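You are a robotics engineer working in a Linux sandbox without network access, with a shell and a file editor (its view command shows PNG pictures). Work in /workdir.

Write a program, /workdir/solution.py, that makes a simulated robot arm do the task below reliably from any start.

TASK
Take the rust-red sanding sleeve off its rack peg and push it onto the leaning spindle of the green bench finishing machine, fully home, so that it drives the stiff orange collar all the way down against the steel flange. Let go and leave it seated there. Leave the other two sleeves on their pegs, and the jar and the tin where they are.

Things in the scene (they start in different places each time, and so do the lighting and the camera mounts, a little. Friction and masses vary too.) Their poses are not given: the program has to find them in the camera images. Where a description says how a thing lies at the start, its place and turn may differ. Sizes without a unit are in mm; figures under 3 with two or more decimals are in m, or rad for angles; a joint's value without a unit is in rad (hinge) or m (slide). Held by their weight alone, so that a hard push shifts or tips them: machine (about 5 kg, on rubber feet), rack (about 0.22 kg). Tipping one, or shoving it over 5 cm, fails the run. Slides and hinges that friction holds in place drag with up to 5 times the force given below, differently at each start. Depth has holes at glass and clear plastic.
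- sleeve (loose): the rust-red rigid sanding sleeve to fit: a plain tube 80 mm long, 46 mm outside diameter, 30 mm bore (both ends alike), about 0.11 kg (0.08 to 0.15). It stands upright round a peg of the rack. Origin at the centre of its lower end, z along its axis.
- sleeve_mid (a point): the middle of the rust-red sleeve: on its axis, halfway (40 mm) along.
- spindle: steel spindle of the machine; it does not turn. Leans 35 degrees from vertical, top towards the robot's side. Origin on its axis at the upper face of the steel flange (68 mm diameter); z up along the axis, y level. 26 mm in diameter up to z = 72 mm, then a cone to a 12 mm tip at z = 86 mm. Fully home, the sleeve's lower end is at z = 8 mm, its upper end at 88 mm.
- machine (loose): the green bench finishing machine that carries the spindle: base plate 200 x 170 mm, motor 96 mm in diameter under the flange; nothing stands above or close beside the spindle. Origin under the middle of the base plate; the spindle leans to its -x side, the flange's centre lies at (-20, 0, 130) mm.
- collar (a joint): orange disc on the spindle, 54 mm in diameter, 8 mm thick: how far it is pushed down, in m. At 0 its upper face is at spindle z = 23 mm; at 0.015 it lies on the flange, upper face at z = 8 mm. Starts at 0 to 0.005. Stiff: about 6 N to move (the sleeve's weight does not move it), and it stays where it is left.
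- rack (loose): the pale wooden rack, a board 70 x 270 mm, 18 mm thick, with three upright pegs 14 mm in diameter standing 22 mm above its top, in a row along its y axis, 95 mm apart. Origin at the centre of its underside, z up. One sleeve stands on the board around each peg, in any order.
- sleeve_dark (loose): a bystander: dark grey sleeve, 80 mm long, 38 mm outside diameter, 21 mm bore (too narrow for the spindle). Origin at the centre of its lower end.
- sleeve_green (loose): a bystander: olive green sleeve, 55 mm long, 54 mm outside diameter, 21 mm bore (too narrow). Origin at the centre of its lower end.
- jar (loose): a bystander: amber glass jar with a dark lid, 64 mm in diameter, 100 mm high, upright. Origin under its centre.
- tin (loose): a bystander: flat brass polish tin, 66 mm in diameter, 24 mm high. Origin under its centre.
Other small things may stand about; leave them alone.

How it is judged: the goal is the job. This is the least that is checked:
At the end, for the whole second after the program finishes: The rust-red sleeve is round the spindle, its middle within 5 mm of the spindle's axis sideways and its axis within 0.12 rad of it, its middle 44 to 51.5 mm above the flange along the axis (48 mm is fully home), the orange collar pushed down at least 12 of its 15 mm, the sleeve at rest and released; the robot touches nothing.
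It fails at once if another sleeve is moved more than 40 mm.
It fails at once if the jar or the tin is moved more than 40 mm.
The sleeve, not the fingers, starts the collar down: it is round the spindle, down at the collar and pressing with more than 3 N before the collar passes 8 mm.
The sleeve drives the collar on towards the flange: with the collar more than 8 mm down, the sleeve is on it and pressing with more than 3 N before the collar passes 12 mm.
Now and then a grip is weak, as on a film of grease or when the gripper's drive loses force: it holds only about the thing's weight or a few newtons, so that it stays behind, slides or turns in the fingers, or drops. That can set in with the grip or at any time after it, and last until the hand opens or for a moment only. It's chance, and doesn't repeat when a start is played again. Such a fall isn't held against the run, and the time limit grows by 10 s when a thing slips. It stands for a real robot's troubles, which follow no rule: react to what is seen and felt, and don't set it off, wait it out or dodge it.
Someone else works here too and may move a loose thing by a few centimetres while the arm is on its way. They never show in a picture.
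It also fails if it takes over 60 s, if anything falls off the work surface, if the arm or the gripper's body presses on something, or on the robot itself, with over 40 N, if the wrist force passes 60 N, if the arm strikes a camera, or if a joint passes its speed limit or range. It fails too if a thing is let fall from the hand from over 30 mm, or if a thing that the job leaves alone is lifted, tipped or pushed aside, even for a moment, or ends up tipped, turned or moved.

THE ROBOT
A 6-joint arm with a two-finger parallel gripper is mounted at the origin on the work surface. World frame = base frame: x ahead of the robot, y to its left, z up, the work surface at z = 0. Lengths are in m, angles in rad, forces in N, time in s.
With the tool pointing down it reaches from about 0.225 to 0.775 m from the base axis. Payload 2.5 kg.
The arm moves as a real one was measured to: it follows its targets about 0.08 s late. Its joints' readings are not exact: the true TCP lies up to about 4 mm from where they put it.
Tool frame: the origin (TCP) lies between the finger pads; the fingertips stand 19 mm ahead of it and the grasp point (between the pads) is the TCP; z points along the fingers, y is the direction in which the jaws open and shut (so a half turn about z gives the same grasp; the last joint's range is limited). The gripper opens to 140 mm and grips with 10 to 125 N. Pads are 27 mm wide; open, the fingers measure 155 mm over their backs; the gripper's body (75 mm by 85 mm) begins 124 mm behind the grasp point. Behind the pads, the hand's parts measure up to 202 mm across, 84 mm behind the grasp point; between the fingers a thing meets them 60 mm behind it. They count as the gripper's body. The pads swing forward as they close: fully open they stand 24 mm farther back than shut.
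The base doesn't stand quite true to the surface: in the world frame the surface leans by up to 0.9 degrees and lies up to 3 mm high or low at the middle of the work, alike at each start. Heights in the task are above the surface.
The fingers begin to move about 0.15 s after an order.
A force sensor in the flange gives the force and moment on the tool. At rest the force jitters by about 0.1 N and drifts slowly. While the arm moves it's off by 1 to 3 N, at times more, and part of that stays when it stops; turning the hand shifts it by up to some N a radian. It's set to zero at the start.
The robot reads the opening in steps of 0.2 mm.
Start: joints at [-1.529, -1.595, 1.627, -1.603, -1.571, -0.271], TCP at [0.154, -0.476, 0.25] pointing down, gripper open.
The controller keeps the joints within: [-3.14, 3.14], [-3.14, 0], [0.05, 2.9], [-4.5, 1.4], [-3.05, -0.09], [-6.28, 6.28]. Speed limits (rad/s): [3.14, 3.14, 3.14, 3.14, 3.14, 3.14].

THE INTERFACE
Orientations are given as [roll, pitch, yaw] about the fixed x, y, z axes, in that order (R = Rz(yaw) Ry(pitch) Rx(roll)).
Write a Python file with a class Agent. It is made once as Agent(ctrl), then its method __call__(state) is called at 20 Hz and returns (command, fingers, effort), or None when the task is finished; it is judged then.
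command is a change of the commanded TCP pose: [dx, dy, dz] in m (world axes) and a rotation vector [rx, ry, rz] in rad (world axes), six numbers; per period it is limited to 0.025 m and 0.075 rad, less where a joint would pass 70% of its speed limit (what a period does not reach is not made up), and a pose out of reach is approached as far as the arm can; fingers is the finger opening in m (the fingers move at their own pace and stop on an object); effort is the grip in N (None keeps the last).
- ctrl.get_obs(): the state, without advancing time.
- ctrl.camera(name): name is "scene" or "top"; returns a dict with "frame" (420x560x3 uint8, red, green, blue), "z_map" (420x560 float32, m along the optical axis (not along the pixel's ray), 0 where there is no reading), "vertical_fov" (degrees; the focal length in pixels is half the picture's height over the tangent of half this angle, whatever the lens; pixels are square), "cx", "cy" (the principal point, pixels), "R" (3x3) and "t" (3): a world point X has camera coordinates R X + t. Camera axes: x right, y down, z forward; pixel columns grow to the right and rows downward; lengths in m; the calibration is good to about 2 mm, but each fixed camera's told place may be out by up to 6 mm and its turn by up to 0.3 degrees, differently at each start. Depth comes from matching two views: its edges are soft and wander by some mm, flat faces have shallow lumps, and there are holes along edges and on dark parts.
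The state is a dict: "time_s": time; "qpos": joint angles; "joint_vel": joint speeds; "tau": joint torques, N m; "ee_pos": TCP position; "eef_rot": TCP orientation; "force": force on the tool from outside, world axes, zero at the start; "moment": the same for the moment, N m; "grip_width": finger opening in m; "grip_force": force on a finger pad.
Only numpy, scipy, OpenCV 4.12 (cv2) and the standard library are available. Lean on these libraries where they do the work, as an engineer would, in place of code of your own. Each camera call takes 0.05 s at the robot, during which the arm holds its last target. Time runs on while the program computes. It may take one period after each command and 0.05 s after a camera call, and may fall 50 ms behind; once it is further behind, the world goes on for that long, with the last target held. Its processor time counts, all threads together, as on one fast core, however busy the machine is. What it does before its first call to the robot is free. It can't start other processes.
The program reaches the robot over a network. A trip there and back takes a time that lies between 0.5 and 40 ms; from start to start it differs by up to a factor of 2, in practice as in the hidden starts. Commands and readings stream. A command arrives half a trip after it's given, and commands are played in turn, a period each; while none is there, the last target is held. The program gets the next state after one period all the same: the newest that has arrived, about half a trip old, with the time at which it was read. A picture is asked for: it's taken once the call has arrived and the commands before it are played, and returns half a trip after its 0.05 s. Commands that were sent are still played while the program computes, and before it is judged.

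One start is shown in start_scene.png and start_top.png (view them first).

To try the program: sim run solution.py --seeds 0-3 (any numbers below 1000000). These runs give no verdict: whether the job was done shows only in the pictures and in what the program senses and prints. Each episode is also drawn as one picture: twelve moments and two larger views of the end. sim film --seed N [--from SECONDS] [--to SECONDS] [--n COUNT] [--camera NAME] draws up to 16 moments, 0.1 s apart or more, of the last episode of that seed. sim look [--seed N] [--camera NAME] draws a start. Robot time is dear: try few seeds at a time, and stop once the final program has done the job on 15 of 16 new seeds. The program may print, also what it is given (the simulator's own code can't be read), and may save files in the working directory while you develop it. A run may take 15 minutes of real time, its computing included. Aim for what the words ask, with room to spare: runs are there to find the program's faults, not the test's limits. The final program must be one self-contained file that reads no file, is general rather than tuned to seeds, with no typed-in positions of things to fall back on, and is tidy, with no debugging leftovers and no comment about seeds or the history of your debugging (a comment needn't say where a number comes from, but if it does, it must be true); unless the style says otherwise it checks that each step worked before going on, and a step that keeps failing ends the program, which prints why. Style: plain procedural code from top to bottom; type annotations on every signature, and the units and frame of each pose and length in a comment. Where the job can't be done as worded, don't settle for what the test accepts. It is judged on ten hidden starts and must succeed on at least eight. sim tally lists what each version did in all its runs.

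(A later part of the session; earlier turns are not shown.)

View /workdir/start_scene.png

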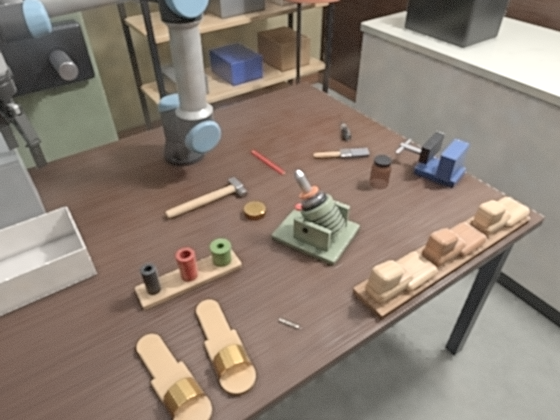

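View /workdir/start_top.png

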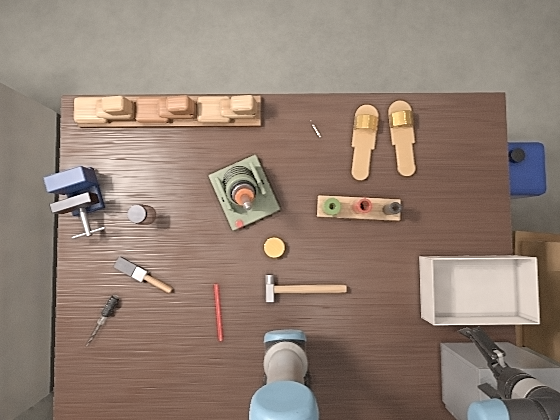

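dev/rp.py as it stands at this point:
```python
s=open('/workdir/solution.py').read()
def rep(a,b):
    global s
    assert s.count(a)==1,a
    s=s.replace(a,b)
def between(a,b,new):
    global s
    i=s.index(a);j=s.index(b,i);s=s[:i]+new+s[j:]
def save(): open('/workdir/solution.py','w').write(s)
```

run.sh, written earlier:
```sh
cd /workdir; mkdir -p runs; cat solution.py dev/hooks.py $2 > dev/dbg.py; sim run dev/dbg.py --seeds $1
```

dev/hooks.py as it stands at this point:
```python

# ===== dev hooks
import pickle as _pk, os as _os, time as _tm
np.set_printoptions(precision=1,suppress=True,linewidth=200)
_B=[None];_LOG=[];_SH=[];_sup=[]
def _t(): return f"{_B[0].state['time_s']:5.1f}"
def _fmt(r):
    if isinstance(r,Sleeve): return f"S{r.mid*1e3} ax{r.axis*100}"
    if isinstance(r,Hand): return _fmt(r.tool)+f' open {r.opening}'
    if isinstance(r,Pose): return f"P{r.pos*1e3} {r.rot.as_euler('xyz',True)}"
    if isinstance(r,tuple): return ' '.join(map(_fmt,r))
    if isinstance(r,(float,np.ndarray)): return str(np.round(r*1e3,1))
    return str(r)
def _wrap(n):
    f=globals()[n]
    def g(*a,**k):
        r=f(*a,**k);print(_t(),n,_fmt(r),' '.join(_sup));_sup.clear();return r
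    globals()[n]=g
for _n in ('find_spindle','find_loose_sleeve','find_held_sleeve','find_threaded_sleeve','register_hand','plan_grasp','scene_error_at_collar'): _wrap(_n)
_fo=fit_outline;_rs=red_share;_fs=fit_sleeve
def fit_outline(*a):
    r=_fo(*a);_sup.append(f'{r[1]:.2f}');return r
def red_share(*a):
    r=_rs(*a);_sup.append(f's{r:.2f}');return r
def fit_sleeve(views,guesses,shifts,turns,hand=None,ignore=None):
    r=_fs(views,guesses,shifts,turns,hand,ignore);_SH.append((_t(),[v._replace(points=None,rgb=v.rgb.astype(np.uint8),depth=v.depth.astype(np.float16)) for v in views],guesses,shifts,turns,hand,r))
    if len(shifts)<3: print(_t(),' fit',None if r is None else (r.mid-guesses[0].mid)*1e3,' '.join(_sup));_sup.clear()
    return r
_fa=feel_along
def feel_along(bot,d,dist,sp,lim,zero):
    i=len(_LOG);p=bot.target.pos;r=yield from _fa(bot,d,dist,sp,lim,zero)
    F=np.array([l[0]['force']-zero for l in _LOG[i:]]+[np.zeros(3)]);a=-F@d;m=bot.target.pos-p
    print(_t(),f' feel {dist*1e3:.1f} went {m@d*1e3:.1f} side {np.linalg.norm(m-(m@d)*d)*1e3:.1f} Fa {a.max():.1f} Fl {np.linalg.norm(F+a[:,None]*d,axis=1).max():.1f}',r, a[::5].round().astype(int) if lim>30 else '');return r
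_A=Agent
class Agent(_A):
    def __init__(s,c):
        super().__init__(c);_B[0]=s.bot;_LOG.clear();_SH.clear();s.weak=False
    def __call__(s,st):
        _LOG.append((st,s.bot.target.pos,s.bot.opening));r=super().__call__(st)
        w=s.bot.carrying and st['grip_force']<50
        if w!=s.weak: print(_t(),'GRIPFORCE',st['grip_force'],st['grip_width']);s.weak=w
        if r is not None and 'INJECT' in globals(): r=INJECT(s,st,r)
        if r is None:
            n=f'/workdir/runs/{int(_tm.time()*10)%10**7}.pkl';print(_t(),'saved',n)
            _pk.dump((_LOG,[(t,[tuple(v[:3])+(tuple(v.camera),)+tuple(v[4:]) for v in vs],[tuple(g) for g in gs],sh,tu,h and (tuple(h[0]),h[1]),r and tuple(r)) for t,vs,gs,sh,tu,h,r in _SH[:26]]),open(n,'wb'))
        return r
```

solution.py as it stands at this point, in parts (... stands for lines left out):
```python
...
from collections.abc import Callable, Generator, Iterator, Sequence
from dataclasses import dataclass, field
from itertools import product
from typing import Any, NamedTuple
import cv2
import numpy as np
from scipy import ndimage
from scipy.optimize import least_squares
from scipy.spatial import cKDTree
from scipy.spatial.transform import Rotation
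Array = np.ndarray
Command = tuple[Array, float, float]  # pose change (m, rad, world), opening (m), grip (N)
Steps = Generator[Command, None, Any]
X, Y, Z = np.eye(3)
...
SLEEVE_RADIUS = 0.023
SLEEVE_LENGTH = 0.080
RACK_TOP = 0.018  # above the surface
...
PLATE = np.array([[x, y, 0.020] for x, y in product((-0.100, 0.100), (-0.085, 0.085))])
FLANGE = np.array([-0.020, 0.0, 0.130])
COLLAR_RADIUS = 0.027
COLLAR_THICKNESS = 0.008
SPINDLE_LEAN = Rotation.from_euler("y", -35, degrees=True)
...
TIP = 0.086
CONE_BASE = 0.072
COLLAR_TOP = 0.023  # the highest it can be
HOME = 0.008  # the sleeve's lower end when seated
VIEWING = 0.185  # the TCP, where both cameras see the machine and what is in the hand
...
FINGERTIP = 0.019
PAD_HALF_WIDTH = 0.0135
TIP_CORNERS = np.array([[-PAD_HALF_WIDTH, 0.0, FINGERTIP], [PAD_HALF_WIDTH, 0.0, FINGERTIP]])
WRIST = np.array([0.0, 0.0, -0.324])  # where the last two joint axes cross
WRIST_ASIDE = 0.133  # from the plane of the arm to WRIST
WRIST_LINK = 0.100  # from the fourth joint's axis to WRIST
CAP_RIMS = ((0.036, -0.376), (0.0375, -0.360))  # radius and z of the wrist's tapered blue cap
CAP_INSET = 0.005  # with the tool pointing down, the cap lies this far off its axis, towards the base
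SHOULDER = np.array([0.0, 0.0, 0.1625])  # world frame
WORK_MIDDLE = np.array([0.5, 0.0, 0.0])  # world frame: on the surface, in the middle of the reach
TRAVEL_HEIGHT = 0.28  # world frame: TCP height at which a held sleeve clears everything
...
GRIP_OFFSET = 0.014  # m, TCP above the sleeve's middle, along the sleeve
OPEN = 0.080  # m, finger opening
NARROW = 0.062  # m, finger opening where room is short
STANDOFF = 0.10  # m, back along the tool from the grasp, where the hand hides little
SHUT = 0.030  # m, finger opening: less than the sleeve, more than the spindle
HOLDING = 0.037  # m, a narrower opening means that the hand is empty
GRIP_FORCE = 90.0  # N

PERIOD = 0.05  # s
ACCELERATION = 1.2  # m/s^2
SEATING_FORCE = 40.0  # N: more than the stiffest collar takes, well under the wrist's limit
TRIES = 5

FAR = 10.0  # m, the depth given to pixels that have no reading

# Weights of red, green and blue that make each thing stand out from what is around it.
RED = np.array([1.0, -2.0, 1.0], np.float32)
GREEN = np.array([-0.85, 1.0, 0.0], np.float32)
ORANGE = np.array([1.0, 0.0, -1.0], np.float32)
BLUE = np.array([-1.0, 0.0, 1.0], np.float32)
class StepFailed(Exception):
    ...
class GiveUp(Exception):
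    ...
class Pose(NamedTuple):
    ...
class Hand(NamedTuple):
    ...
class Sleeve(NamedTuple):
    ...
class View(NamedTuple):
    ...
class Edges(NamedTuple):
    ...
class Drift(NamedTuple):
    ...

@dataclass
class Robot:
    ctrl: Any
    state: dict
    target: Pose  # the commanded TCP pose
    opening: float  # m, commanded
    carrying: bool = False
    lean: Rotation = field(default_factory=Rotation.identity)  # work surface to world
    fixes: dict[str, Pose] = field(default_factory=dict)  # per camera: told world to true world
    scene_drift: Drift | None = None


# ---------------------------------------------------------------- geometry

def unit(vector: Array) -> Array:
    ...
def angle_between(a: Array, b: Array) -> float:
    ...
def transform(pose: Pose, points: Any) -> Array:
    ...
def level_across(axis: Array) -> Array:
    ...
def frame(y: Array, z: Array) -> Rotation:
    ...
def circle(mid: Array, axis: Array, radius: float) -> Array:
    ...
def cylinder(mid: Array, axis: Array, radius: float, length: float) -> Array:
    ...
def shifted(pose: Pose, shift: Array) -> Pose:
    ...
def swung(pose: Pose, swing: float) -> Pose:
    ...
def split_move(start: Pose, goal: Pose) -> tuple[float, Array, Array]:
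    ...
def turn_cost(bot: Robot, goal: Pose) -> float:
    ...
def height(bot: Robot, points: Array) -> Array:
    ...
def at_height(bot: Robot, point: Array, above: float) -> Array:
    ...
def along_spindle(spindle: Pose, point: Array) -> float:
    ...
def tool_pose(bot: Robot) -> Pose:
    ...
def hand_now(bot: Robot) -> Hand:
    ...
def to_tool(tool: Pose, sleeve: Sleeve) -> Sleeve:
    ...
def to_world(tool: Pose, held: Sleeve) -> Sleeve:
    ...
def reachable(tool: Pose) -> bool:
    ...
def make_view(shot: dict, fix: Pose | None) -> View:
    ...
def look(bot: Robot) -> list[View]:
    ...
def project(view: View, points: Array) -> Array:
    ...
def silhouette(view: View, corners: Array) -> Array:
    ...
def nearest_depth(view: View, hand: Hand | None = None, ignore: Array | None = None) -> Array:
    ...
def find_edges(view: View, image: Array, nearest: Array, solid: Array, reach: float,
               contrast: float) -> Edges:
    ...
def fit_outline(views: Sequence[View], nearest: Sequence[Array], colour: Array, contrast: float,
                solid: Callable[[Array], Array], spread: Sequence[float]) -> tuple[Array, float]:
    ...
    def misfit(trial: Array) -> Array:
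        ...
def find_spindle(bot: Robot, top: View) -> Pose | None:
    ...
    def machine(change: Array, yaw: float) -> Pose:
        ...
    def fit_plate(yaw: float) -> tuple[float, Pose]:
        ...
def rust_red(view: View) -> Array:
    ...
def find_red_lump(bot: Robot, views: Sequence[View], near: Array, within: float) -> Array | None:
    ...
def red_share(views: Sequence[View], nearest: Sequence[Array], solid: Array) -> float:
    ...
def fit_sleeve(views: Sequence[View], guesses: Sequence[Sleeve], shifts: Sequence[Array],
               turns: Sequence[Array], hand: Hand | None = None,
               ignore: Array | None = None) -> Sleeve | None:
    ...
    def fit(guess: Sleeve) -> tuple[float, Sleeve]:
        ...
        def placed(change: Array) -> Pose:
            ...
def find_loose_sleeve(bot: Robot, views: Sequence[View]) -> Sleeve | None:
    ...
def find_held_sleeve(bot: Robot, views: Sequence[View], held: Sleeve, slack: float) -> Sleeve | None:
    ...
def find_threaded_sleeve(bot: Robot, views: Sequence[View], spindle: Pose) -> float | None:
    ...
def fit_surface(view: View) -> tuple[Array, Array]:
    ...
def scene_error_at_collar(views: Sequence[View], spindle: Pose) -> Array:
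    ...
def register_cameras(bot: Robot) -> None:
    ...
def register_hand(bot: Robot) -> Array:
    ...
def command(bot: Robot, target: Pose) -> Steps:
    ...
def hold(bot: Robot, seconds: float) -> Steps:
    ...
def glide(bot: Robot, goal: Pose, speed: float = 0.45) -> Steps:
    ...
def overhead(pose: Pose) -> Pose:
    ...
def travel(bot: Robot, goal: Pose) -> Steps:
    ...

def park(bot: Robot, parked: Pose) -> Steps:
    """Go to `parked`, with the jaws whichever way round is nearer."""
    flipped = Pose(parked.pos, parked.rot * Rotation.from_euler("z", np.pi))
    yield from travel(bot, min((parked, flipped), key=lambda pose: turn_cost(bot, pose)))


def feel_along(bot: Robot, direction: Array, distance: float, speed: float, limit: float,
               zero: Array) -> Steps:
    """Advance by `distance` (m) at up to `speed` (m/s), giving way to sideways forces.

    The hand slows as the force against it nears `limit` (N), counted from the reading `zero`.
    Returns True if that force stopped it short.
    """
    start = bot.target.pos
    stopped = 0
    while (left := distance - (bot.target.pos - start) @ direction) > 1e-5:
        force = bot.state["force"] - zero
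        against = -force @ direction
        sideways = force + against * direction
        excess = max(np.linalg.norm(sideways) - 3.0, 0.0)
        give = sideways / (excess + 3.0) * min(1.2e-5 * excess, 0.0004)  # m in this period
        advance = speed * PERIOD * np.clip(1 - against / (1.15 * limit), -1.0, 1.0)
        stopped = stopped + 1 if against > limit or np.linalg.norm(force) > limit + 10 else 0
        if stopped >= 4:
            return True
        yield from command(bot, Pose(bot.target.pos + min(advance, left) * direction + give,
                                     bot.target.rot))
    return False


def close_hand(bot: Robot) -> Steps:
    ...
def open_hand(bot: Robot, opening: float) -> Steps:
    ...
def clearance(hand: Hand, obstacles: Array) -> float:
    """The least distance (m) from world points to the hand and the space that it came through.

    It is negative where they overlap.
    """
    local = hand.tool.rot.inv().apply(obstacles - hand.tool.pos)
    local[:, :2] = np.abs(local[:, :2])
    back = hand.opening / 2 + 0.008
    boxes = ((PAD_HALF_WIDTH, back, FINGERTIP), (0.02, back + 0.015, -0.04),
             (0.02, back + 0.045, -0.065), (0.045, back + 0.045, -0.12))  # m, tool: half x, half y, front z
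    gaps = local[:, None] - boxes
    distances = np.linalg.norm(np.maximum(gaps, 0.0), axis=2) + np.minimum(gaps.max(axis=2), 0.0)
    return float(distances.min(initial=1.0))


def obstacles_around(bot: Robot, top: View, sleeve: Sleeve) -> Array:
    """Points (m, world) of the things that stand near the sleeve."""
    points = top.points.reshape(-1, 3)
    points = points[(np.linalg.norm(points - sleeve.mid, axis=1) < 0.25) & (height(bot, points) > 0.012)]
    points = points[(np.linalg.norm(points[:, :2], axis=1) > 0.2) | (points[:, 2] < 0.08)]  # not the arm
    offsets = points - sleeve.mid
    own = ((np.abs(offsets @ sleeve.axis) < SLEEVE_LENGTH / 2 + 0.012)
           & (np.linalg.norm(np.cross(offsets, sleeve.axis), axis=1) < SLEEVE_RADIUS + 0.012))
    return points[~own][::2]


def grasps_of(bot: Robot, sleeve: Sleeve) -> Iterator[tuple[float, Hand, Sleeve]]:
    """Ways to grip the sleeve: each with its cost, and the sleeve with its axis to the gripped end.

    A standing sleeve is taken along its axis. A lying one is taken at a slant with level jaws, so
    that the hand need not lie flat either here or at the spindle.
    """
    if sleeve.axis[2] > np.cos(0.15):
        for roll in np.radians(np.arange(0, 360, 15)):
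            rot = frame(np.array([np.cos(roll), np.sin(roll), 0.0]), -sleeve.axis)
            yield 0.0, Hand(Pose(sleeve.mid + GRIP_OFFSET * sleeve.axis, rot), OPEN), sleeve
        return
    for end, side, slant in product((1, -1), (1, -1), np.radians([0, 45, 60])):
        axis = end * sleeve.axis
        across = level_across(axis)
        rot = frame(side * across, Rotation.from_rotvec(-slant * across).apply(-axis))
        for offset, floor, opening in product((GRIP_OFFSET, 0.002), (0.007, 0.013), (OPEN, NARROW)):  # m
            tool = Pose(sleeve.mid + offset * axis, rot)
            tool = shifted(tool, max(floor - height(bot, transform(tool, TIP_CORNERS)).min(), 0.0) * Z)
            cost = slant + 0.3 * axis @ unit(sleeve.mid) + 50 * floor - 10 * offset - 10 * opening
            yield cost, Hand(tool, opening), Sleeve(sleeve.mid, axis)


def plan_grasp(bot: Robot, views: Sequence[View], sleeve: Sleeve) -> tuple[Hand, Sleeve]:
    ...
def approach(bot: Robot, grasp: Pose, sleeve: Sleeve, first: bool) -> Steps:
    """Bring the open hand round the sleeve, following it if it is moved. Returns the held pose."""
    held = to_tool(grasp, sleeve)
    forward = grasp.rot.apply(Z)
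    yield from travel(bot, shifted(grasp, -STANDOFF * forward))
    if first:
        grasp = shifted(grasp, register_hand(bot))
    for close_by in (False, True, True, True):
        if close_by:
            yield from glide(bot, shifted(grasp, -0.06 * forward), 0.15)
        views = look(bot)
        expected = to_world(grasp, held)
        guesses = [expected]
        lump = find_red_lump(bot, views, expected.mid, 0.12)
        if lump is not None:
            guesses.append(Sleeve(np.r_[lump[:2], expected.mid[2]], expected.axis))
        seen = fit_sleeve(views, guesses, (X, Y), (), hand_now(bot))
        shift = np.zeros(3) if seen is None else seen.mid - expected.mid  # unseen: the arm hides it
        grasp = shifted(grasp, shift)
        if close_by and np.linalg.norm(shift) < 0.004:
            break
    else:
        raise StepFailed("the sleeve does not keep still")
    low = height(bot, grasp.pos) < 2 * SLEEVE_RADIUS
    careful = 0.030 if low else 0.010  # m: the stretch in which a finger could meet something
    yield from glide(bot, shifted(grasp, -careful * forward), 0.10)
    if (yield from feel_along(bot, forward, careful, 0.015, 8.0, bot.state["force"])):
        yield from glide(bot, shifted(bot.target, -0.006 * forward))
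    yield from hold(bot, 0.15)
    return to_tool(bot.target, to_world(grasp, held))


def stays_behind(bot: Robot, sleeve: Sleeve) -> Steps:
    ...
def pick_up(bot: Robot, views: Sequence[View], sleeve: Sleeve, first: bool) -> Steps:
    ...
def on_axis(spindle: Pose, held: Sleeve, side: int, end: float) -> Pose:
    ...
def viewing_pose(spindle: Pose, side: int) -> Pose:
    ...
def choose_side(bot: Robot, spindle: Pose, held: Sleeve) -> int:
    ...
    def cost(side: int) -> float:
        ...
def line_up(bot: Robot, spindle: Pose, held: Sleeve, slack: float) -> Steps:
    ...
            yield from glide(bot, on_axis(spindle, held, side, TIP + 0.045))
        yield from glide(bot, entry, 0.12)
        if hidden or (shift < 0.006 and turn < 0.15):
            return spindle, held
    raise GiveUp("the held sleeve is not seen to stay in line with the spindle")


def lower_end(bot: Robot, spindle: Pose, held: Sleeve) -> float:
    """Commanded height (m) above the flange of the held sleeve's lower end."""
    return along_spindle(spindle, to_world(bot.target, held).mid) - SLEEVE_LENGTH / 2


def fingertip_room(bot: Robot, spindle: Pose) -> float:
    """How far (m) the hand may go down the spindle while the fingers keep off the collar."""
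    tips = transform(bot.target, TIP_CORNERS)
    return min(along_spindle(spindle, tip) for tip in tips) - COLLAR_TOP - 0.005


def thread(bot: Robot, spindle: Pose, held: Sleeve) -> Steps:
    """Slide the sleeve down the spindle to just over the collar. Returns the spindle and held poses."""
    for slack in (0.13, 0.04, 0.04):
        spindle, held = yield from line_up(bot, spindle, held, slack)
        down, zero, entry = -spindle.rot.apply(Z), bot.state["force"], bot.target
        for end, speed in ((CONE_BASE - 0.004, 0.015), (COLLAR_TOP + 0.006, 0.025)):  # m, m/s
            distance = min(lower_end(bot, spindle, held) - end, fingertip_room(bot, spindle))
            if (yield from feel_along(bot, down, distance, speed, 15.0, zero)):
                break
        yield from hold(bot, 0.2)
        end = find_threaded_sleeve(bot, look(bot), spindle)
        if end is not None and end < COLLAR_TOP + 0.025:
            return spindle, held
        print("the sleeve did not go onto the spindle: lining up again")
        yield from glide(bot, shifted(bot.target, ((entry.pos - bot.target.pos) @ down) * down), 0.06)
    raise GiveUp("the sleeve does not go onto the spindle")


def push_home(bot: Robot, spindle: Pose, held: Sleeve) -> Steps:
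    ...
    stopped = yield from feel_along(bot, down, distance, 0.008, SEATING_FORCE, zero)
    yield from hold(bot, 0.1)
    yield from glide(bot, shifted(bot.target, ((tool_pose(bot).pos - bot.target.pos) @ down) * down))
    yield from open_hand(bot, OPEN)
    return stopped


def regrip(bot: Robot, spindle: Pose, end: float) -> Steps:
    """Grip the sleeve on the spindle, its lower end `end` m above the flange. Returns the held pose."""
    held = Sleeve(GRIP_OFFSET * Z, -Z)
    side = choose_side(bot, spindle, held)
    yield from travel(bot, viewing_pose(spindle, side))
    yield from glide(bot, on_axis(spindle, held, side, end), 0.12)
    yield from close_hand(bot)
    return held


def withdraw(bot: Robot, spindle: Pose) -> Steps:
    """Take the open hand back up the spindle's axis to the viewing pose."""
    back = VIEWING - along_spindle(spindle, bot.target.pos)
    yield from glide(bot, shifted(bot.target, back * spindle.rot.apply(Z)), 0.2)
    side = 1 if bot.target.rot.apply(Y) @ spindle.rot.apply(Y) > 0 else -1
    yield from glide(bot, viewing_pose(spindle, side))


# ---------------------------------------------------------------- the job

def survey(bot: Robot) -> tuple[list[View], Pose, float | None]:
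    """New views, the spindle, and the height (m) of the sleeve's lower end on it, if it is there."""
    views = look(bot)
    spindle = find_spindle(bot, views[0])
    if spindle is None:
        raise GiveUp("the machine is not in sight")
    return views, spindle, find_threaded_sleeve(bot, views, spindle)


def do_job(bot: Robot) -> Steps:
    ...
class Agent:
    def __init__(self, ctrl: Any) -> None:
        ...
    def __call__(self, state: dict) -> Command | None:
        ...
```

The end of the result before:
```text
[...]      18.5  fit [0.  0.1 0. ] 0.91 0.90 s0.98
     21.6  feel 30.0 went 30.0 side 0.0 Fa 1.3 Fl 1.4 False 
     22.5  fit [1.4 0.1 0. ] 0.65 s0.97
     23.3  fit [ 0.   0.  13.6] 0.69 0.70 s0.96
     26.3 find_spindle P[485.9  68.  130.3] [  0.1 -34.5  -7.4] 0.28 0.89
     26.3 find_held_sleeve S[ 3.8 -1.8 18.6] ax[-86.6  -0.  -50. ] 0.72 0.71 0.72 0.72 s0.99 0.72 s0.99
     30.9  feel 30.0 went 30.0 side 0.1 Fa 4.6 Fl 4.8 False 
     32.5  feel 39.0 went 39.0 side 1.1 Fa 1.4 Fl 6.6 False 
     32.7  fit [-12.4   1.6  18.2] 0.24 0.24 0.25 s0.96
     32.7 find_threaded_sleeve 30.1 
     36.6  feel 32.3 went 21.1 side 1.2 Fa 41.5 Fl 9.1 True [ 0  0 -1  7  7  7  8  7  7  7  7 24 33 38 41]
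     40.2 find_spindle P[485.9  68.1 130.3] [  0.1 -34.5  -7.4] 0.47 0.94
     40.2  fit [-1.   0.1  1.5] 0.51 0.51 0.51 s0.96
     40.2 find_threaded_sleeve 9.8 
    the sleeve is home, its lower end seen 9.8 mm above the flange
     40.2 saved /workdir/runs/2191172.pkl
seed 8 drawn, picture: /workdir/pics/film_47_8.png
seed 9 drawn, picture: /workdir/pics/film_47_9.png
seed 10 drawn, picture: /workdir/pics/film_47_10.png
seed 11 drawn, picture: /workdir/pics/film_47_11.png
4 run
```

```bash
cd /workdir; python3 -c "
import pickle,numpy as np
for f,a,b in (('2191287',44.1,45.1),('2191361',44.9,45.9)):
  log,sh=pickle.load(open(f'runs/{f}.pkl','rb'));print(f,max((np.linalg.norm(s['force']).round(),s['time_s']) for s,_,_ in log))
  for st,p,w in log:
    if a<st['time_s']<b+.7: print(round(st['time_s'],2),round(w,4),round(st['grip_width'],4),round(st['grip_force'],1),st['force'].round(1),(st['ee_pos']*1e3).round(1))
"
```

View /workdir/pics/film_47_9.png

```text
2191287 (np.float64(56.0), 45.8)
44.15 0.08 0.08 0.0 [-2.2  8.7 -2.4] [579.8 138.2 181.7]
44.2 0.062 0.08 0.0 [-2.7  8.9 -2.5] [579.8 138.2 181.7]
44.25 0.0594 0.08 0.0 [-2.4  8.9 -2.4] [579.8 138.2 181.7]
44.3 0.0569 0.08 0.0 [-2.1  8.5 -2.3] [579.8 138.2 181.7]
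44.35 0.0543 0.0777 0.0 [-2.3  8.8 -2.2] [579.8 138.1 181.7]
44.4 0.0517 0.066 0.0 [-2.2  9.  -2.6] [579.8 138.2 181.7]
44.45 0.0491 0.058 0.0 [-2.5  8.5 -2.4] [579.8 138.1 181.7]
44.5 0.0466 0.0552 0.0 [-2.4  8.7 -2.5] [579.8 138.1 181.7]
44.55 0.044 0.0527 0.0 [-2.2  8.7 -2.3] [579.8 138.2 181.7]
44.6 0.03 0.0501 0.0 [-2.2  8.7 -2.5] [579.8 138.1 181.7]
44.65 0.03 0.0476 1.0 [-2.2  5.6 -0.6] [579.8 138.1 181.7]
44.7 0.03 0.0455 28.5 [-9.   5.7  6.3] [579.9 138.  181.9]
44.75 0.03 0.0439 82.0 [-17.2   4.2  14.5] [579.9 138.  182.1]
44.8 0.03 0.0437 87.5 [-12.2   5.3   6.7] [579.9 138.  182.3]
44.85 0.03 0.0437 87.6 [-12.1   5.4   6.4] [579.9 138.  182.3]
44.9 0.03 0.0437 87.6 [-12.    5.7   6.5] [579.9 138.  182.3]
44.95 0.03 0.0437 87.6 [-12.1   5.5   6.3] [579.9 138.  182.3]
45.0 0.03 0.0437 87.6 [-12.1   5.7   6.6] [579.9 138.  182.3]
45.05 0.03 0.0437 87.5 [-16.1   4.7  10.4] [580.  138.  182.3]
45.1 0.03 0.0437 88.4 [-22.9   2.6  16.1] [580.2 138.1 182.3]
45.15 0.03 0.0437 89.2 [-29.    1.1  21.1] [580.4 138.1 182.2]
45.2 0.03 0.0437 89.4 [-30.7   0.5  24.2] [580.6 138.1 182.3]
45.25 0.03 0.0437 89.7 [-34.   -0.5  27.2] [580.9 138.2 182.4]
45.3 0.03 0.0437 90.0 [-36.5  -1.1  29.1] [581.  138.2 182.4]
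45.35 0.03 0.0437 90.3 [-38.3  -1.7  31. ] [581.1 138.2 182.4]
45.4 0.03 0.0437 90.5 [-39.8  -2.   32.2] [581.2 138.3 182.4]
45.45 0.03 0.0437 90.7 [-41.1  -2.3  33.5] [581.2 138.3 182.4]
45.5 0.03 0.0437 90.8 [-41.8  -2.5  34.1] [581.2 138.3 182.4]
45.55 0.03 0.0437 90.8 [-42.2  -2.9  34.9] [581.2 138.3 182.4]
45.6 0.03 0.0437 90.9 [-42.6  -2.6  35.4] [581.2 138.3 182.4]
45.65 0.03 0.0437 90.9 [-42.7  -2.6  35.6] [581.2 138.3 182.4]
45.7 0.03 0.0437 91.0 [-42.5  -2.8  36. ] [581.2 138.3 182.3]
45.75 0.03 0.0437 91.0 [-42.5  -3.   36.2] [581.2 138.3 182.3]
45.8 0.03 0.0437 91.0 [-42.4  -2.9  36. ] [581.2 138.3 182.3]
2191361 (np.float64(57.0), 46.425)
44.92 0.062 0.08 0.0 [4.3 1.5 1.4] [475.9  95.4 181.9]
44.98 0.0594 0.08 0.0 [4.3 1.7 1.3] [475.9  95.4 181.9]
45.02 0.0569 0.08 0.0 [4.1 1.5 1.2] [475.9  95.4 181.9]
45.08 0.0543 0.0791 0.0 [4.2 1.6 1.3] [475.9  95.4 181.9]
45.12 0.0517 0.0681 0.0 [4.3 1.6 1.4] [475.9  95.4 181.9]
45.17 0.0491 0.0589 0.0 [4.1 1.7 1.2] [475.9  95.4 181.9]
45.23 0.0466 0.0561 0.0 [4.2 1.5 1. ] [475.9  95.4 181.9]
45.27 0.044 0.0534 0.0 [4.4 1.2 1.3] [475.9  95.4 181.9]
45.33 0.03 0.0508 0.7 [ 3.2 -1.1  1.9] [475.9  95.4 181.9]
45.38 0.03 0.0483 1.1 [ 2.8 -3.4  3.3] [475.9  95.3 182. ]
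45.42 0.03 0.0458 4.2 [ 0.1 -7.5  6.7] [476.   95.  182.1]
45.48 0.03 0.0439 34.7 [-6.9 -3.8 14.2] [476.1  94.7 182.4]
45.52 0.03 0.0426 87.5 [-5.9 -3.2 12.8] [476.2  94.8 182.8]
45.58 0.03 0.0426 87.6 [-5.2 -3.3 12.3] [476.2  94.8 182.8]
45.62 0.03 0.0426 87.6 [-4.9 -3.4 12.2] [476.2  94.8 182.8]
45.67 0.03 0.0426 87.6 [-5.  -3.1 11.9] [476.2  94.8 182.8]
45.73 0.03 0.0426 87.6 [-5.1 -3.3 12. ] [476.2  94.8 182.8]
45.77 0.03 0.0426 87.6 [-8.6 -3.1 14.9] [476.2  94.8 182.8]
45.83 0.03 0.0426 88.6 [-16.7  -2.6  22.1] [476.4  94.8 182.7]
45.88 0.03 0.0426 89.5 [-24.5  -2.8  27.2] [476.7  94.8 182.7]
45.92 0.03 0.0426 90.2 [-31.2  -2.4  32.6] [476.9  94.8 182.7]
45.98 0.03 0.0426 90.8 [-35.9  -2.5  36.5] [477.   94.8 182.7]
46.02 0.03 0.0426 90.3 [-29.   -2.4  31.6] [477.1  94.8 182.6]
46.08 0.03 0.0426 90.3 [-31.7  -2.7  34.8] [477.2  94.8 182.6]
46.12 0.03 0.0426 90.5 [-33.4  -2.6  36.7] [477.3  94.8 182.6]
46.17 0.03 0.0426 90.8 [-35.6  -2.4  38.7] [477.3  94.8 182.6]
46.23 0.03 0.0426 91.0 [-37.   -2.3  40. ] [477.4  94.8 182.5]
46.27 0.03 0.0426 91.1 [-38.1  -2.4  41.1] [477.4  94.8 182.5]
46.33 0.03 0.0426 91.2 [-38.1  -2.6  41.5] [477.4  94.8 182.5]
46.38 0.03 0.0426 91.2 [-38.1  -2.4  42.1] [477.3  94.8 182.5]
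46.42 0.03 0.0426 91.2 [-38.   -2.4  41.9] [477.3  94.8 182.5]
46.48 0.03 0.0426 91.2 [-37.4  -2.5  41.7] [477.3  94.8 182.4]
46.52 0.03 0.0426 91.2 [-37.1  -2.7  41.7] [477.3  94.8 182.4]
46.58 0.03 0.0426 90.6 [-28.5  -2.8  33.9] [477.1  94.8 182.4]
```

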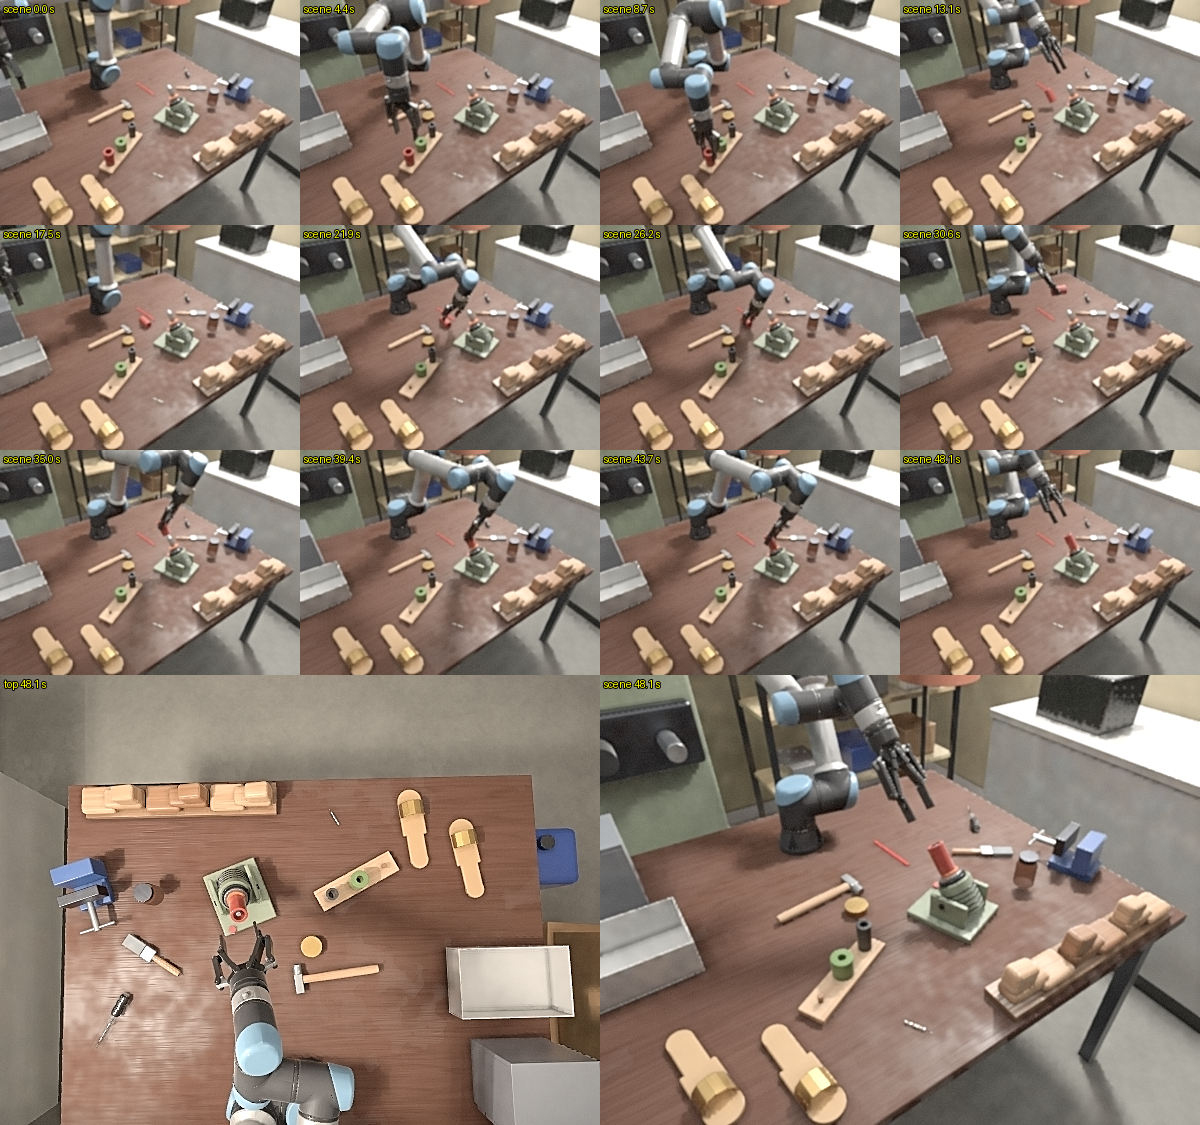

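```bash
cd /workdir/dev; cat > ed7.py <<'E'
from rp import *
import rp
rep("    carrying: bool = False\n","    carrying: bool = False\n    free_force: Array = field(default_factory=lambda: np.zeros(3))  # N, world: the reading with no contact\n")
rep('''def feel_along(bot: Robot, direction: Array, distance: float, speed: float, limit: float,
               zero: Array) -> Steps:''','''def zero_force(bot: Robot) -> Steps:
    """Note what the force sensor reads at rest while nothing is touched."""
    readings = []
    for _ in range(3):
        yield from hold(bot, PERIOD)
        readings.append(bot.state["force"])
    bot.free_force = np.mean(readings, axis=0)


def feel_along(bot: Robot, direction: Array, distance: float, speed: float, limit: float) -> Steps:''')
rep("nears `limit` (N), counted from the reading `zero`.\n    Returns True if that force stopped it short.","nears `limit` (N). Returns True if that stopped it short.")
rep('bot.state["force"] - zero','bot.state["force"] - bot.free_force')
rep('''    if (yield from feel_along(bot, forward, careful, 0.015, 8.0, bot.state["force"])):''','''    yield from zero_force(bot)
    if (yield from feel_along(bot, forward, careful, 0.015, 8.0)):''')
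between("def thread(","def regrip(",'''def feel_down_to(bot: Robot, spindle: Pose, held: Sleeve, end: float, speed: float, limit: float) -> Steps:
    """Feel down the spindle until the sleeve's lower end is `end` m above the flange, or the fingers
    are near the collar. `speed` in m/s. Returns True if a force of `limit` N stopped the hand first."""
    lower_end = along_spindle(spindle, to_world(bot.target, held).mid) - SLEEVE_LENGTH / 2
    fingertips = min(along_spindle(spindle, tip) for tip in transform(bot.target, TIP_CORNERS))
    distance = min(lower_end - end, fingertips - COLLAR_TOP - 0.005)
    return (yield from feel_along(bot, -spindle.rot.apply(Z), distance, speed, limit))


def slide_on(bot: Robot, spindle: Pose, held: Sleeve) -> Steps:
    """Slide the lined-up sleeve down to just over the collar. Returns True if it is seen there."""
    yield from zero_force(bot)
    if (yield from feel_down_to(bot, spindle, held, TIP + 0.003, 0.015, THREADING_FORCE)):
        return False
    yield from hold(bot, 0.15)
    now = find_spindle(bot, look(bot)[0]) or spindle
    if np.linalg.norm(now.pos - spindle.pos) > 0.003:
        return False
    if not (yield from feel_down_to(bot, spindle, held, CONE_BASE - 0.004, 0.015, THREADING_FORCE)):
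        yield from feel_down_to(bot, spindle, held, COLLAR_TOP + 0.006, 0.025, THREADING_FORCE)
    yield from hold(bot, 0.2)
    end = find_threaded_sleeve(bot, look(bot), spindle)
    return end is not None and end < COLLAR_TOP + 0.022


def thread(bot: Robot, spindle: Pose, held: Sleeve) -> Steps:
    """Get the held sleeve round the spindle. Returns the spindle and held poses."""
    for slack in (0.13, 0.13, 0.04):
        spindle, held = yield from line_up(bot, spindle, held, slack)
        if (yield from slide_on(bot, spindle, held)):
            return spindle, held
        print("the machine was moved or the sleeve did not go on: lining up again")
        yield from back_off(bot, spindle, 0.08)
    raise GiveUp("the sleeve does not go onto the spindle")


def push_home(bot: Robot, spindle: Pose, held: Sleeve) -> Steps:
    """Push the held sleeve down the spindle, ease off and let go. Returns True if it met a hard stop."""
    stopped = yield from feel_down_to(bot, spindle, held, HOME - 0.012, 0.008, SEATING_FORCE)
    yield from hold(bot, 0.1)
    axis = spindle.rot.apply(Z)
    yield from glide(bot, shifted(bot.target, ((tool_pose(bot).pos - bot.target.pos) @ axis) * axis))
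    yield from open_hand(bot, OPEN)
    return stopped


''')
between("def lower_end(","def feel_down_to(",'''def back_off(bot: Robot, spindle: Pose, speed: float) -> Steps:
    """Move straight up the spindle's axis to the viewing height, at up to `speed` (m/s)."""
    back = max(VIEWING - along_spindle(spindle, bot.target.pos), 0.01)
    yield from glide(bot, shifted(bot.target, back * spindle.rot.apply(Z)), speed)


''')
rep('''    back = VIEWING - along_spindle(spindle, bot.target.pos)
    yield from glide(bot, shifted(bot.target, back * spindle.rot.apply(Z)), 0.2)
''','''    yield from back_off(bot, spindle, 0.2)
''')
rep('''end), 0.12)
    yield from close_hand(bot)''','''end), 0.12)
    yield from zero_force(bot)
    yield from close_hand(bot)''')
rep("SEATING_FORCE =","THREADING_FORCE = 15.0  # N\nSEATING_FORCE =")
rep("(GRIP_OFFSET, 0.002)","(GRIP_OFFSET, 0.008)")
rep('''    boxes = ((PAD_HALF_WIDTH, back, FINGERTIP), (0.02, back + 0.015, -0.04),
             (0.02, back + 0.045, -0.065), (0.045, back + 0.045, -0.12))  # m, tool: half x, half y, front z
''','''    # From the pads to the wrist (m, tool frame): half size in x, half size in y, front face in z.
    boxes = ((PAD_HALF_WIDTH, back, FINGERTIP), (0.02, back + 0.015, -0.04), (0.02, back + 0.045, -0.065),
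             (0.045, back + 0.045, -0.12), (0.10, 0.15, -0.27))
''')
rep("axis=1) < 0.25) &","axis=1) < 0.4) &")
rep("| (points[:, 2] < 0.08)]  # not the arm","| (points[:, 2] < 0.08)]  # not the shoulder\n    points = points[points[:, 2] < TRAVEL_HEIGHT]  # not the parked arm")
between("def survey(","class Agent",'''def survey(bot: Robot, parked: Pose) -> Steps:
    """Returns new views, the spindle, and the height (m) of the sleeve's lower end on it or None.

    Unless the sleeve is seen on the spindle, the views are taken with the arm parked.
    """
    while True:
        views = look(bot)
        spindle = find_spindle(bot, views[0])
        end = None if spindle is None else find_threaded_sleeve(bot, views, spindle)
        if end is not None or np.linalg.norm(bot.target.pos - parked.pos) < 0.01:
            break
        yield from park(bot, parked)
    if spindle is None:
        raise GiveUp("the machine is not in sight")
    return views, spindle, end


def is_home(end: float, stopped: bool, pushes: int) -> bool:
    """Whether the sleeve is home, from where its lower end is seen (m above the flange) and whether
    the last push met a hard stop. Both must say so, or else a second push must bear one of them out."""
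    if pushes < 2:
        return stopped and end < HOME + 0.0035
    return end < HOME + (0.006 if stopped else 0.002)


def do_job(bot: Robot) -> Steps:
    """Look, do what is left to do, and look again, until the sleeve is felt and seen to be home."""
    parked = shifted(bot.target, 0.06 * Z)  # here the arm hides nothing and the fingers are free to move
    yield from glide(bot, parked)
    register_cameras(bot)
    stopped, pushes = False, 0
    for attempt in range(TRIES + 1):
        views, spindle, end = yield from survey(bot, parked)
        if end is not None and is_home(end, stopped, pushes):
            print(f"the sleeve is home, its lower end seen {1000 * end:.1f} mm above the flange")
            return
        if attempt == TRIES:
            break
        try:
            if end is None:
                sleeve = find_loose_sleeve(bot, views)
                if sleeve is None:
                    raise StepFailed("the sleeve is not in sight")
                held = yield from pick_up(bot, views, sleeve, attempt == 0)
                spindle, held = yield from thread(bot, spindle, held)
            else:
                print("the sleeve is on the spindle but not known to be home: pushing again")
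                held = yield from regrip(bot, spindle, end)
            stopped = yield from push_home(bot, spindle, held)
            pushes += 1
            yield from withdraw(bot, spindle)
        except StepFailed as failure:
            print(failure)
            stopped = False
            yield from open_hand(bot, OPEN)
            yield from park(bot, parked)
    raise GiveUp(f"the sleeve is not home after {TRIES} tries")


''')
save()
E
python3 ed7.py; sed -i 's/def feel_along(bot,d,dist,sp,lim,zero):/def feel_along(bot,d,dist,sp,lim):\n    zero=bot.free_force;_PH[0]=lim/; s/_fa(bot,d,dist,sp,lim,zero)/_fa(bot,d,dist,sp,lim);_PH[0]=0/; s/^_B=\[None\]/_PH=[0];_B=[None]/' hooks.py
cat > inj_mix.py <<'E'

def INJECT(s,st,r):
    d=s.__dict__.setdefault('inj',{'on':False,'done':False,'n':0});b=s.bot
    if 'mode' not in d:
        k=len(_os.listdir('/workdir/runs'));d['mode']=open('/workdir/dev/mode').read().strip();print('MODE',d['mode'])
    m=d['mode'];z=st['ee_pos'][2]
    if not d['done'] and not d['on'] and b.carrying:
        d['on']={'behind':True,'push':_PH[0]>30,'lift':z>.115,'slide':z>.27,'thread':_PH[0]==15 and z<.225}[m]
        if d['on']: print(_t(),'INJECT',m)
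    if d['on']:
        d['n']+=1
        if b.opening>.05 or (m=='slide' and d['n']>2) or (m in('lift','thread') and d['n']>8): d['on']=False;d['done']=True
        else: return r[0],.0475 if m!='slide' else .046,r[2]
    return r
E
rm ../runs/*; i=22; for m in behind push lift slide thread; do echo $m > mode; bash run.sh $i-$i dev/inj_mix.py | grep -v -e "^      0\.[0-9]" -e find_spindle -e drawn -e saved -e "1 run"; i=$((i+1)); done
```

```text
seed 22: ran (28.87 s, 0.32 s of it while the program computed)
  peaks (forces smoothed over 0.04 s; joint_speed as a share of its limit): {'wrist_N': 45.09, 'joint_speed': 0.42}
  printed:
    MODE behind
      4.4 register_hand [-1.6  5.4 -0. ] 0.87
      4.4  fit [0.5 0.3 0. ] 0.72 0.73 s0.90
      5.5  fit [-0.3 -0.5  0. ] 0.70 0.69 s0.88
      7.5  feel 10.0 went 10.0 side 0.0 Fa 0.3 Fl 0.8 False 
      8.5  fit [-0.4  1.6  0. ] 0.34 s0.91
      8.5 INJECT behind
      8.9 GRIPFORCE 0.18508393011870794 0.04738
      9.3  fit [0. 0. 0.] 0.40 0.39 s0.90
    the sleeve stayed behind: gripping again
      9.3 GRIPFORCE 0.03569257303752238 0.04761
     11.3  fit [0.2 1.5 0. ] 0.35 s0.91
     12.1  fit [ 0.   0.  13.7] 0.38 0.38 s0.93
     15.2 find_held_sleeve S[ 1.1 -5.1 12. ] ax[  -0.    0. -100.] 0.84 0.70 0.84 0.85 s1.00 0.85 s1.00
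     16.2 find_held_sleeve S[ 0.6 -5.4 12.3] ax[  -0.    0. -100.] 0.83 0.55 0.83 0.83 s1.00 0.83 s1.00
     17.6  feel 9.0 went 9.0 side 0.0 Fa 0.9 Fl 0.5 False 
     19.4  feel 21.0 went 21.0 side 0.0 Fa 0.7 Fl 1.2 False 
     21.0  feel 39.0 went 39.0 side 0.0 Fa 0.8 Fl 1.0 False 
     21.2  fit [-10.9  -3.2  16.3] 0.54 0.54 0.54 s0.99
     21.2 find_threaded_sleeve 27.9 
     24.9  feel 33.0 went 21.8 side 0.5 Fa 45.3 Fl 11.1 True [ 1  0  0  0 12 12 12 11 12 12 12 12 12 24 45]
     27.4  fit [-0.8 -0.2  1.2] 0.57 0.57 0.57 s0.97
     27.4 find_threaded_sleeve 9.4 
    the sleeve is home, its lower end seen 9.4 mm above the flange
seed 23: ran (36.44 s, 0.4 s of it while the program computed)
  peaks (forces smoothed over 0.04 s; joint_speed as a share of its limit): {'wrist_N': 43.24, 'joint_speed': 0.41}; upsets: ['machine was moved 27 mm at 13.6 s']
  printed:
    MODE push
      4.7 register_hand [-1.3  8.3 -0. ] 0.83
      4.7  fit [0.2 0.  0. ] 0.78 0.77 s0.89
      5.7  fit [-0.1 -0.2  0. ] 0.71 0.71 s0.91
      7.8  feel 10.0 went 10.0 side 0.0 Fa 1.0 Fl 1.2 False 
      8.8  fit [-0.   0.6  0. ] 0.51 s0.92
      9.6  fit [ 0.   0.  13.3] 0.47 0.47 s0.93
     13.0 find_held_sleeve S[ 1.3 -8.3 13.2] ax[   0.   -0. -100.] 0.82 0.82 0.81 0.81 s1.00 0.78 s1.00
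     14.0 find_held_sleeve S[ 1.5 -7.8 12.6] ax[   0.   -0. -100.] 0.83 0.84 0.83 0.84 s1.00 0.84 s1.00
     14.9 find_held_sleeve S[ 1.  -8.5 13.4] ax[   0.   -0. -100.] 0.82 0.81 0.81 0.81 s1.00 0.78 s1.00
     16.3  feel 9.0 went 9.0 side 0.0 Fa 0.5 Fl 0.6 False 
     18.1  feel 21.0 went 21.0 side 0.0 Fa 1.0 Fl 0.9 False 
     19.7  feel 39.0 went 39.0 side 0.0 Fa 0.7 Fl 0.8 False 
     19.9  fit [-12.7   0.9  18.3] 0.62 0.62 0.62 s1.00
     19.9 find_threaded_sleeve 30.3 
     19.9 INJECT push
     20.4 GRIPFORCE 0.9811477968469262 0.04738
     24.4  feel 33.0 went 33.0 side 0.0 Fa 2.2 Fl 1.9 False [0 1 2 2 2 2 1 1 2 2 2 2 1 2 2 2 2 1]
     24.8 GRIPFORCE 0.21384150299127214 0.04761
     26.9  fit [-8.5  0.6 12.3] 0.64 0.64 0.64 s1.00
     26.9 find_threaded_sleeve 22.9 
    the sleeve is on the spindle but not known to be home: pushing again
     32.5  feel 26.9 went 12.7 side 3.7 Fa 42.1 Fl 20.7 True [11 14 13 13 12 12 11 11 25 41]
     34.9  fit [-2.   0.2  2.9] 0.58 0.58 0.58 s0.98
     34.9 find_threaded_sleeve 11.5 
    the sleeve is home, its lower end seen 11.5 mm above the flange
seed 24: stopped at 29.77 s: the force at the wrist passed 60 N (29.77 s, 0.36 s of it while the program computed)
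  peaks (forces smoothed over 0.04 s; joint_speed as a share of its limit): {'wrist_N': 61.77, 'joint_speed': 0.48}; upsets: ['machine was moved 35 mm at 29.6 s']
  printed:
    MODE lift
      5.1 register_hand [ 1.7 -8.6 -0. ] 1.00
      5.1  fit [0. 0. 0.] 0.60 0.60 s0.93
      6.2  fit [-0.4 -0.1  0. ] 0.54 0.54 s0.93
      8.3  feel 10.0 went 10.0 side 0.0 Fa 0.8 Fl 0.9 False 
      9.2  fit [1.9 0.4 0. ] 0.40 s0.92
     10.0  fit [ 0.   0.  13.5] 0.37 0.37 s0.95
     10.6 INJECT lift
     10.8 GRIPFORCE 49.26140213850903 0.0437
    the sleeve slipped out of the hand
     11.3 GRIPFORCE 0.0 0.03542
     14.2  fit None 0.13 0.08 0.09 s0.00
     14.2 find_threaded_sleeve None 
     14.2  fit [-0.2  1.   0. ] 0.56 0.96 0.96 0.46 0.95 s0.96 0.94 s0.89
     14.2 find_loose_sleeve S[700.9 -57.9  21.6] ax[98.7 15.9 -0.5] 
     14.2 plan_grasp P[693.  -59.1  34.9] [-180.   -29.7    9.2] open 0.08 S[700.9 -57.9  21.6] ax[-98.7 -15.9   0.5] 
     18.3  fit [ 4.6 -4.   0. ] 0.59 0.58 s0.95
     19.1  fit [-0.  -0.1  0. ] 0.69 0.69 s0.95
     22.3  feel 30.0 went 30.0 side 0.0 Fa 0.2 Fl 1.2 False 
     23.2  fit [ 1.  -1.7  0. ] 0.36 s0.97
     24.1  fit [ 0.   0.  10.2] 0.38 0.37 s0.98
     27.4 find_held_sleeve S[-3.1  0.3 12.2] ax[-86.6  -0.  -50. ] 0.53 0.53 0.53 0.41 s0.98 0.53 s0.99
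seed 25: ran (26.42 s, 0.32 s of it while the program computed)
  peaks (forces smoothed over 0.04 s; joint_speed as a share of its limit): {'wrist_N': 43.2, 'joint_speed': 0.28}
  printed:
    MODE slide
      4.1 register_hand [-0.7 -2.1 -0. ] 0.86
      4.1  fit [-0.8  0.5  0. ] 0.72 0.72 s0.89
      5.2  fit [0.1 0.  0. ] 0.65 0.65 s0.86
      7.3  feel 10.0 went 10.0 side 0.0 Fa 0.6 Fl 0.8 False 
      8.2  fit [-0.3 -0.1  0. ] 0.40 s0.78
      9.0  fit [ 0.   0.  13.1] 0.44 0.44 s0.74
     10.3 INJECT slide
     10.5 GRIPFORCE 8.259503650479019 0.046
     10.6 GRIPFORCE 88.73976959101014 0.04324
     12.6 find_held_sleeve S[-0.6  0.8  9.1] ax[  -0.    0. -100.] 0.68 0.40 0.68 0.68 s1.00 0.64 s1.00
     13.6 find_held_sleeve S[-1.3  1.2  9.4] ax[  -0.    0. -100.] 0.71 0.44 0.71 0.71 s1.00 0.71 s1.00
     15.1  feel 9.0 went 9.0 side 0.0 Fa 0.9 Fl 0.8 False 
     16.8  feel 21.0 went 21.0 side 0.0 Fa 2.8 Fl 4.2 False 
     18.5  feel 39.0 went 39.0 side 0.6 Fa 1.6 Fl 5.1 False 
     18.7  fit [-12.6  -1.2  18.2] 0.48 0.48 0.47 s0.98
     18.7 find_threaded_sleeve 30.2 
     22.5  feel 31.4 went 21.7 side 0.2 Fa 42.8 Fl 9.5 True [ 1  2  1  7 11 11 11 11 11 11 11 11 11 31 42]
     24.9  fit [-1.2 -0.1  1.8] 0.56 0.56 0.56 s0.98
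     24.9 find_threaded_sleeve 10.2 
    the sleeve is home, its lower end seen 10.2 mm above the flange
seed 26: ran (23.97 s, 0.36 s of it while the program computed)
  peaks (forces smoothed over 0.04 s; joint_speed as a share of its limit): {'wrist_N': 43.38, 'joint_speed': 0.46}
  printed:
    MODE thread
      4.4 register_hand [ 3.8  3.3 -0. ] 0.86
      4.4  fit [0.3 0.5 0. ] 0.72 0.72 s0.79
      5.5  fit [0.7 0.5 0. ] 0.55 0.59 s0.81
      7.5  feel 10.0 went 10.0 side 0.0 Fa 1.0 Fl 1.3 False 
      8.5  fit [1.9 0.6 0. ] 0.37 s0.82
      9.3  fit [ 0.   0.  12.3] 0.39 0.41 s0.88
     13.0 find_held_sleeve S[ 1.5  8.2 13.7] ax[   0.   -0. -100.] 0.77 0.77 0.77 0.44 s0.99 0.78 s0.99
     14.0 find_held_sleeve S[ 0.9  7.5 13.1] ax[   0.   -0. -100.] 0.76 0.76 0.75 0.53 s0.99 0.76 s0.99
     15.3  feel 9.0 went 9.0 side 0.0 Fa 0.6 Fl 0.7 False 
     17.1  feel 21.0 went 21.0 side 0.0 Fa 1.0 Fl 1.1 False 
     17.5 INJECT thread
     17.7 GRIPFORCE 11.809424148317433 0.04508
     18.2 GRIPFORCE 88.72517870749391 0.04025
     19.2  feel 39.0 went 30.2 side 0.1 Fa 30.3 Fl 6.3 True 
     19.4  fit [-1.9 -0.6  2.9] 0.37 0.38 0.38 s0.92
     19.4 find_threaded_sleeve 11.5 
     20.2  feel 41.8 went 2.4 side 0.4 Fa 43.9 Fl 9.3 True [ 0 30 44]
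     22.4  fit [-1.4 -0.5  2.2] 0.55 0.55 0.55 s0.92
     22.4 find_threaded_sleeve 10.6 
    the sleeve is home, its lower end seen 10.6 mm above the flange
```

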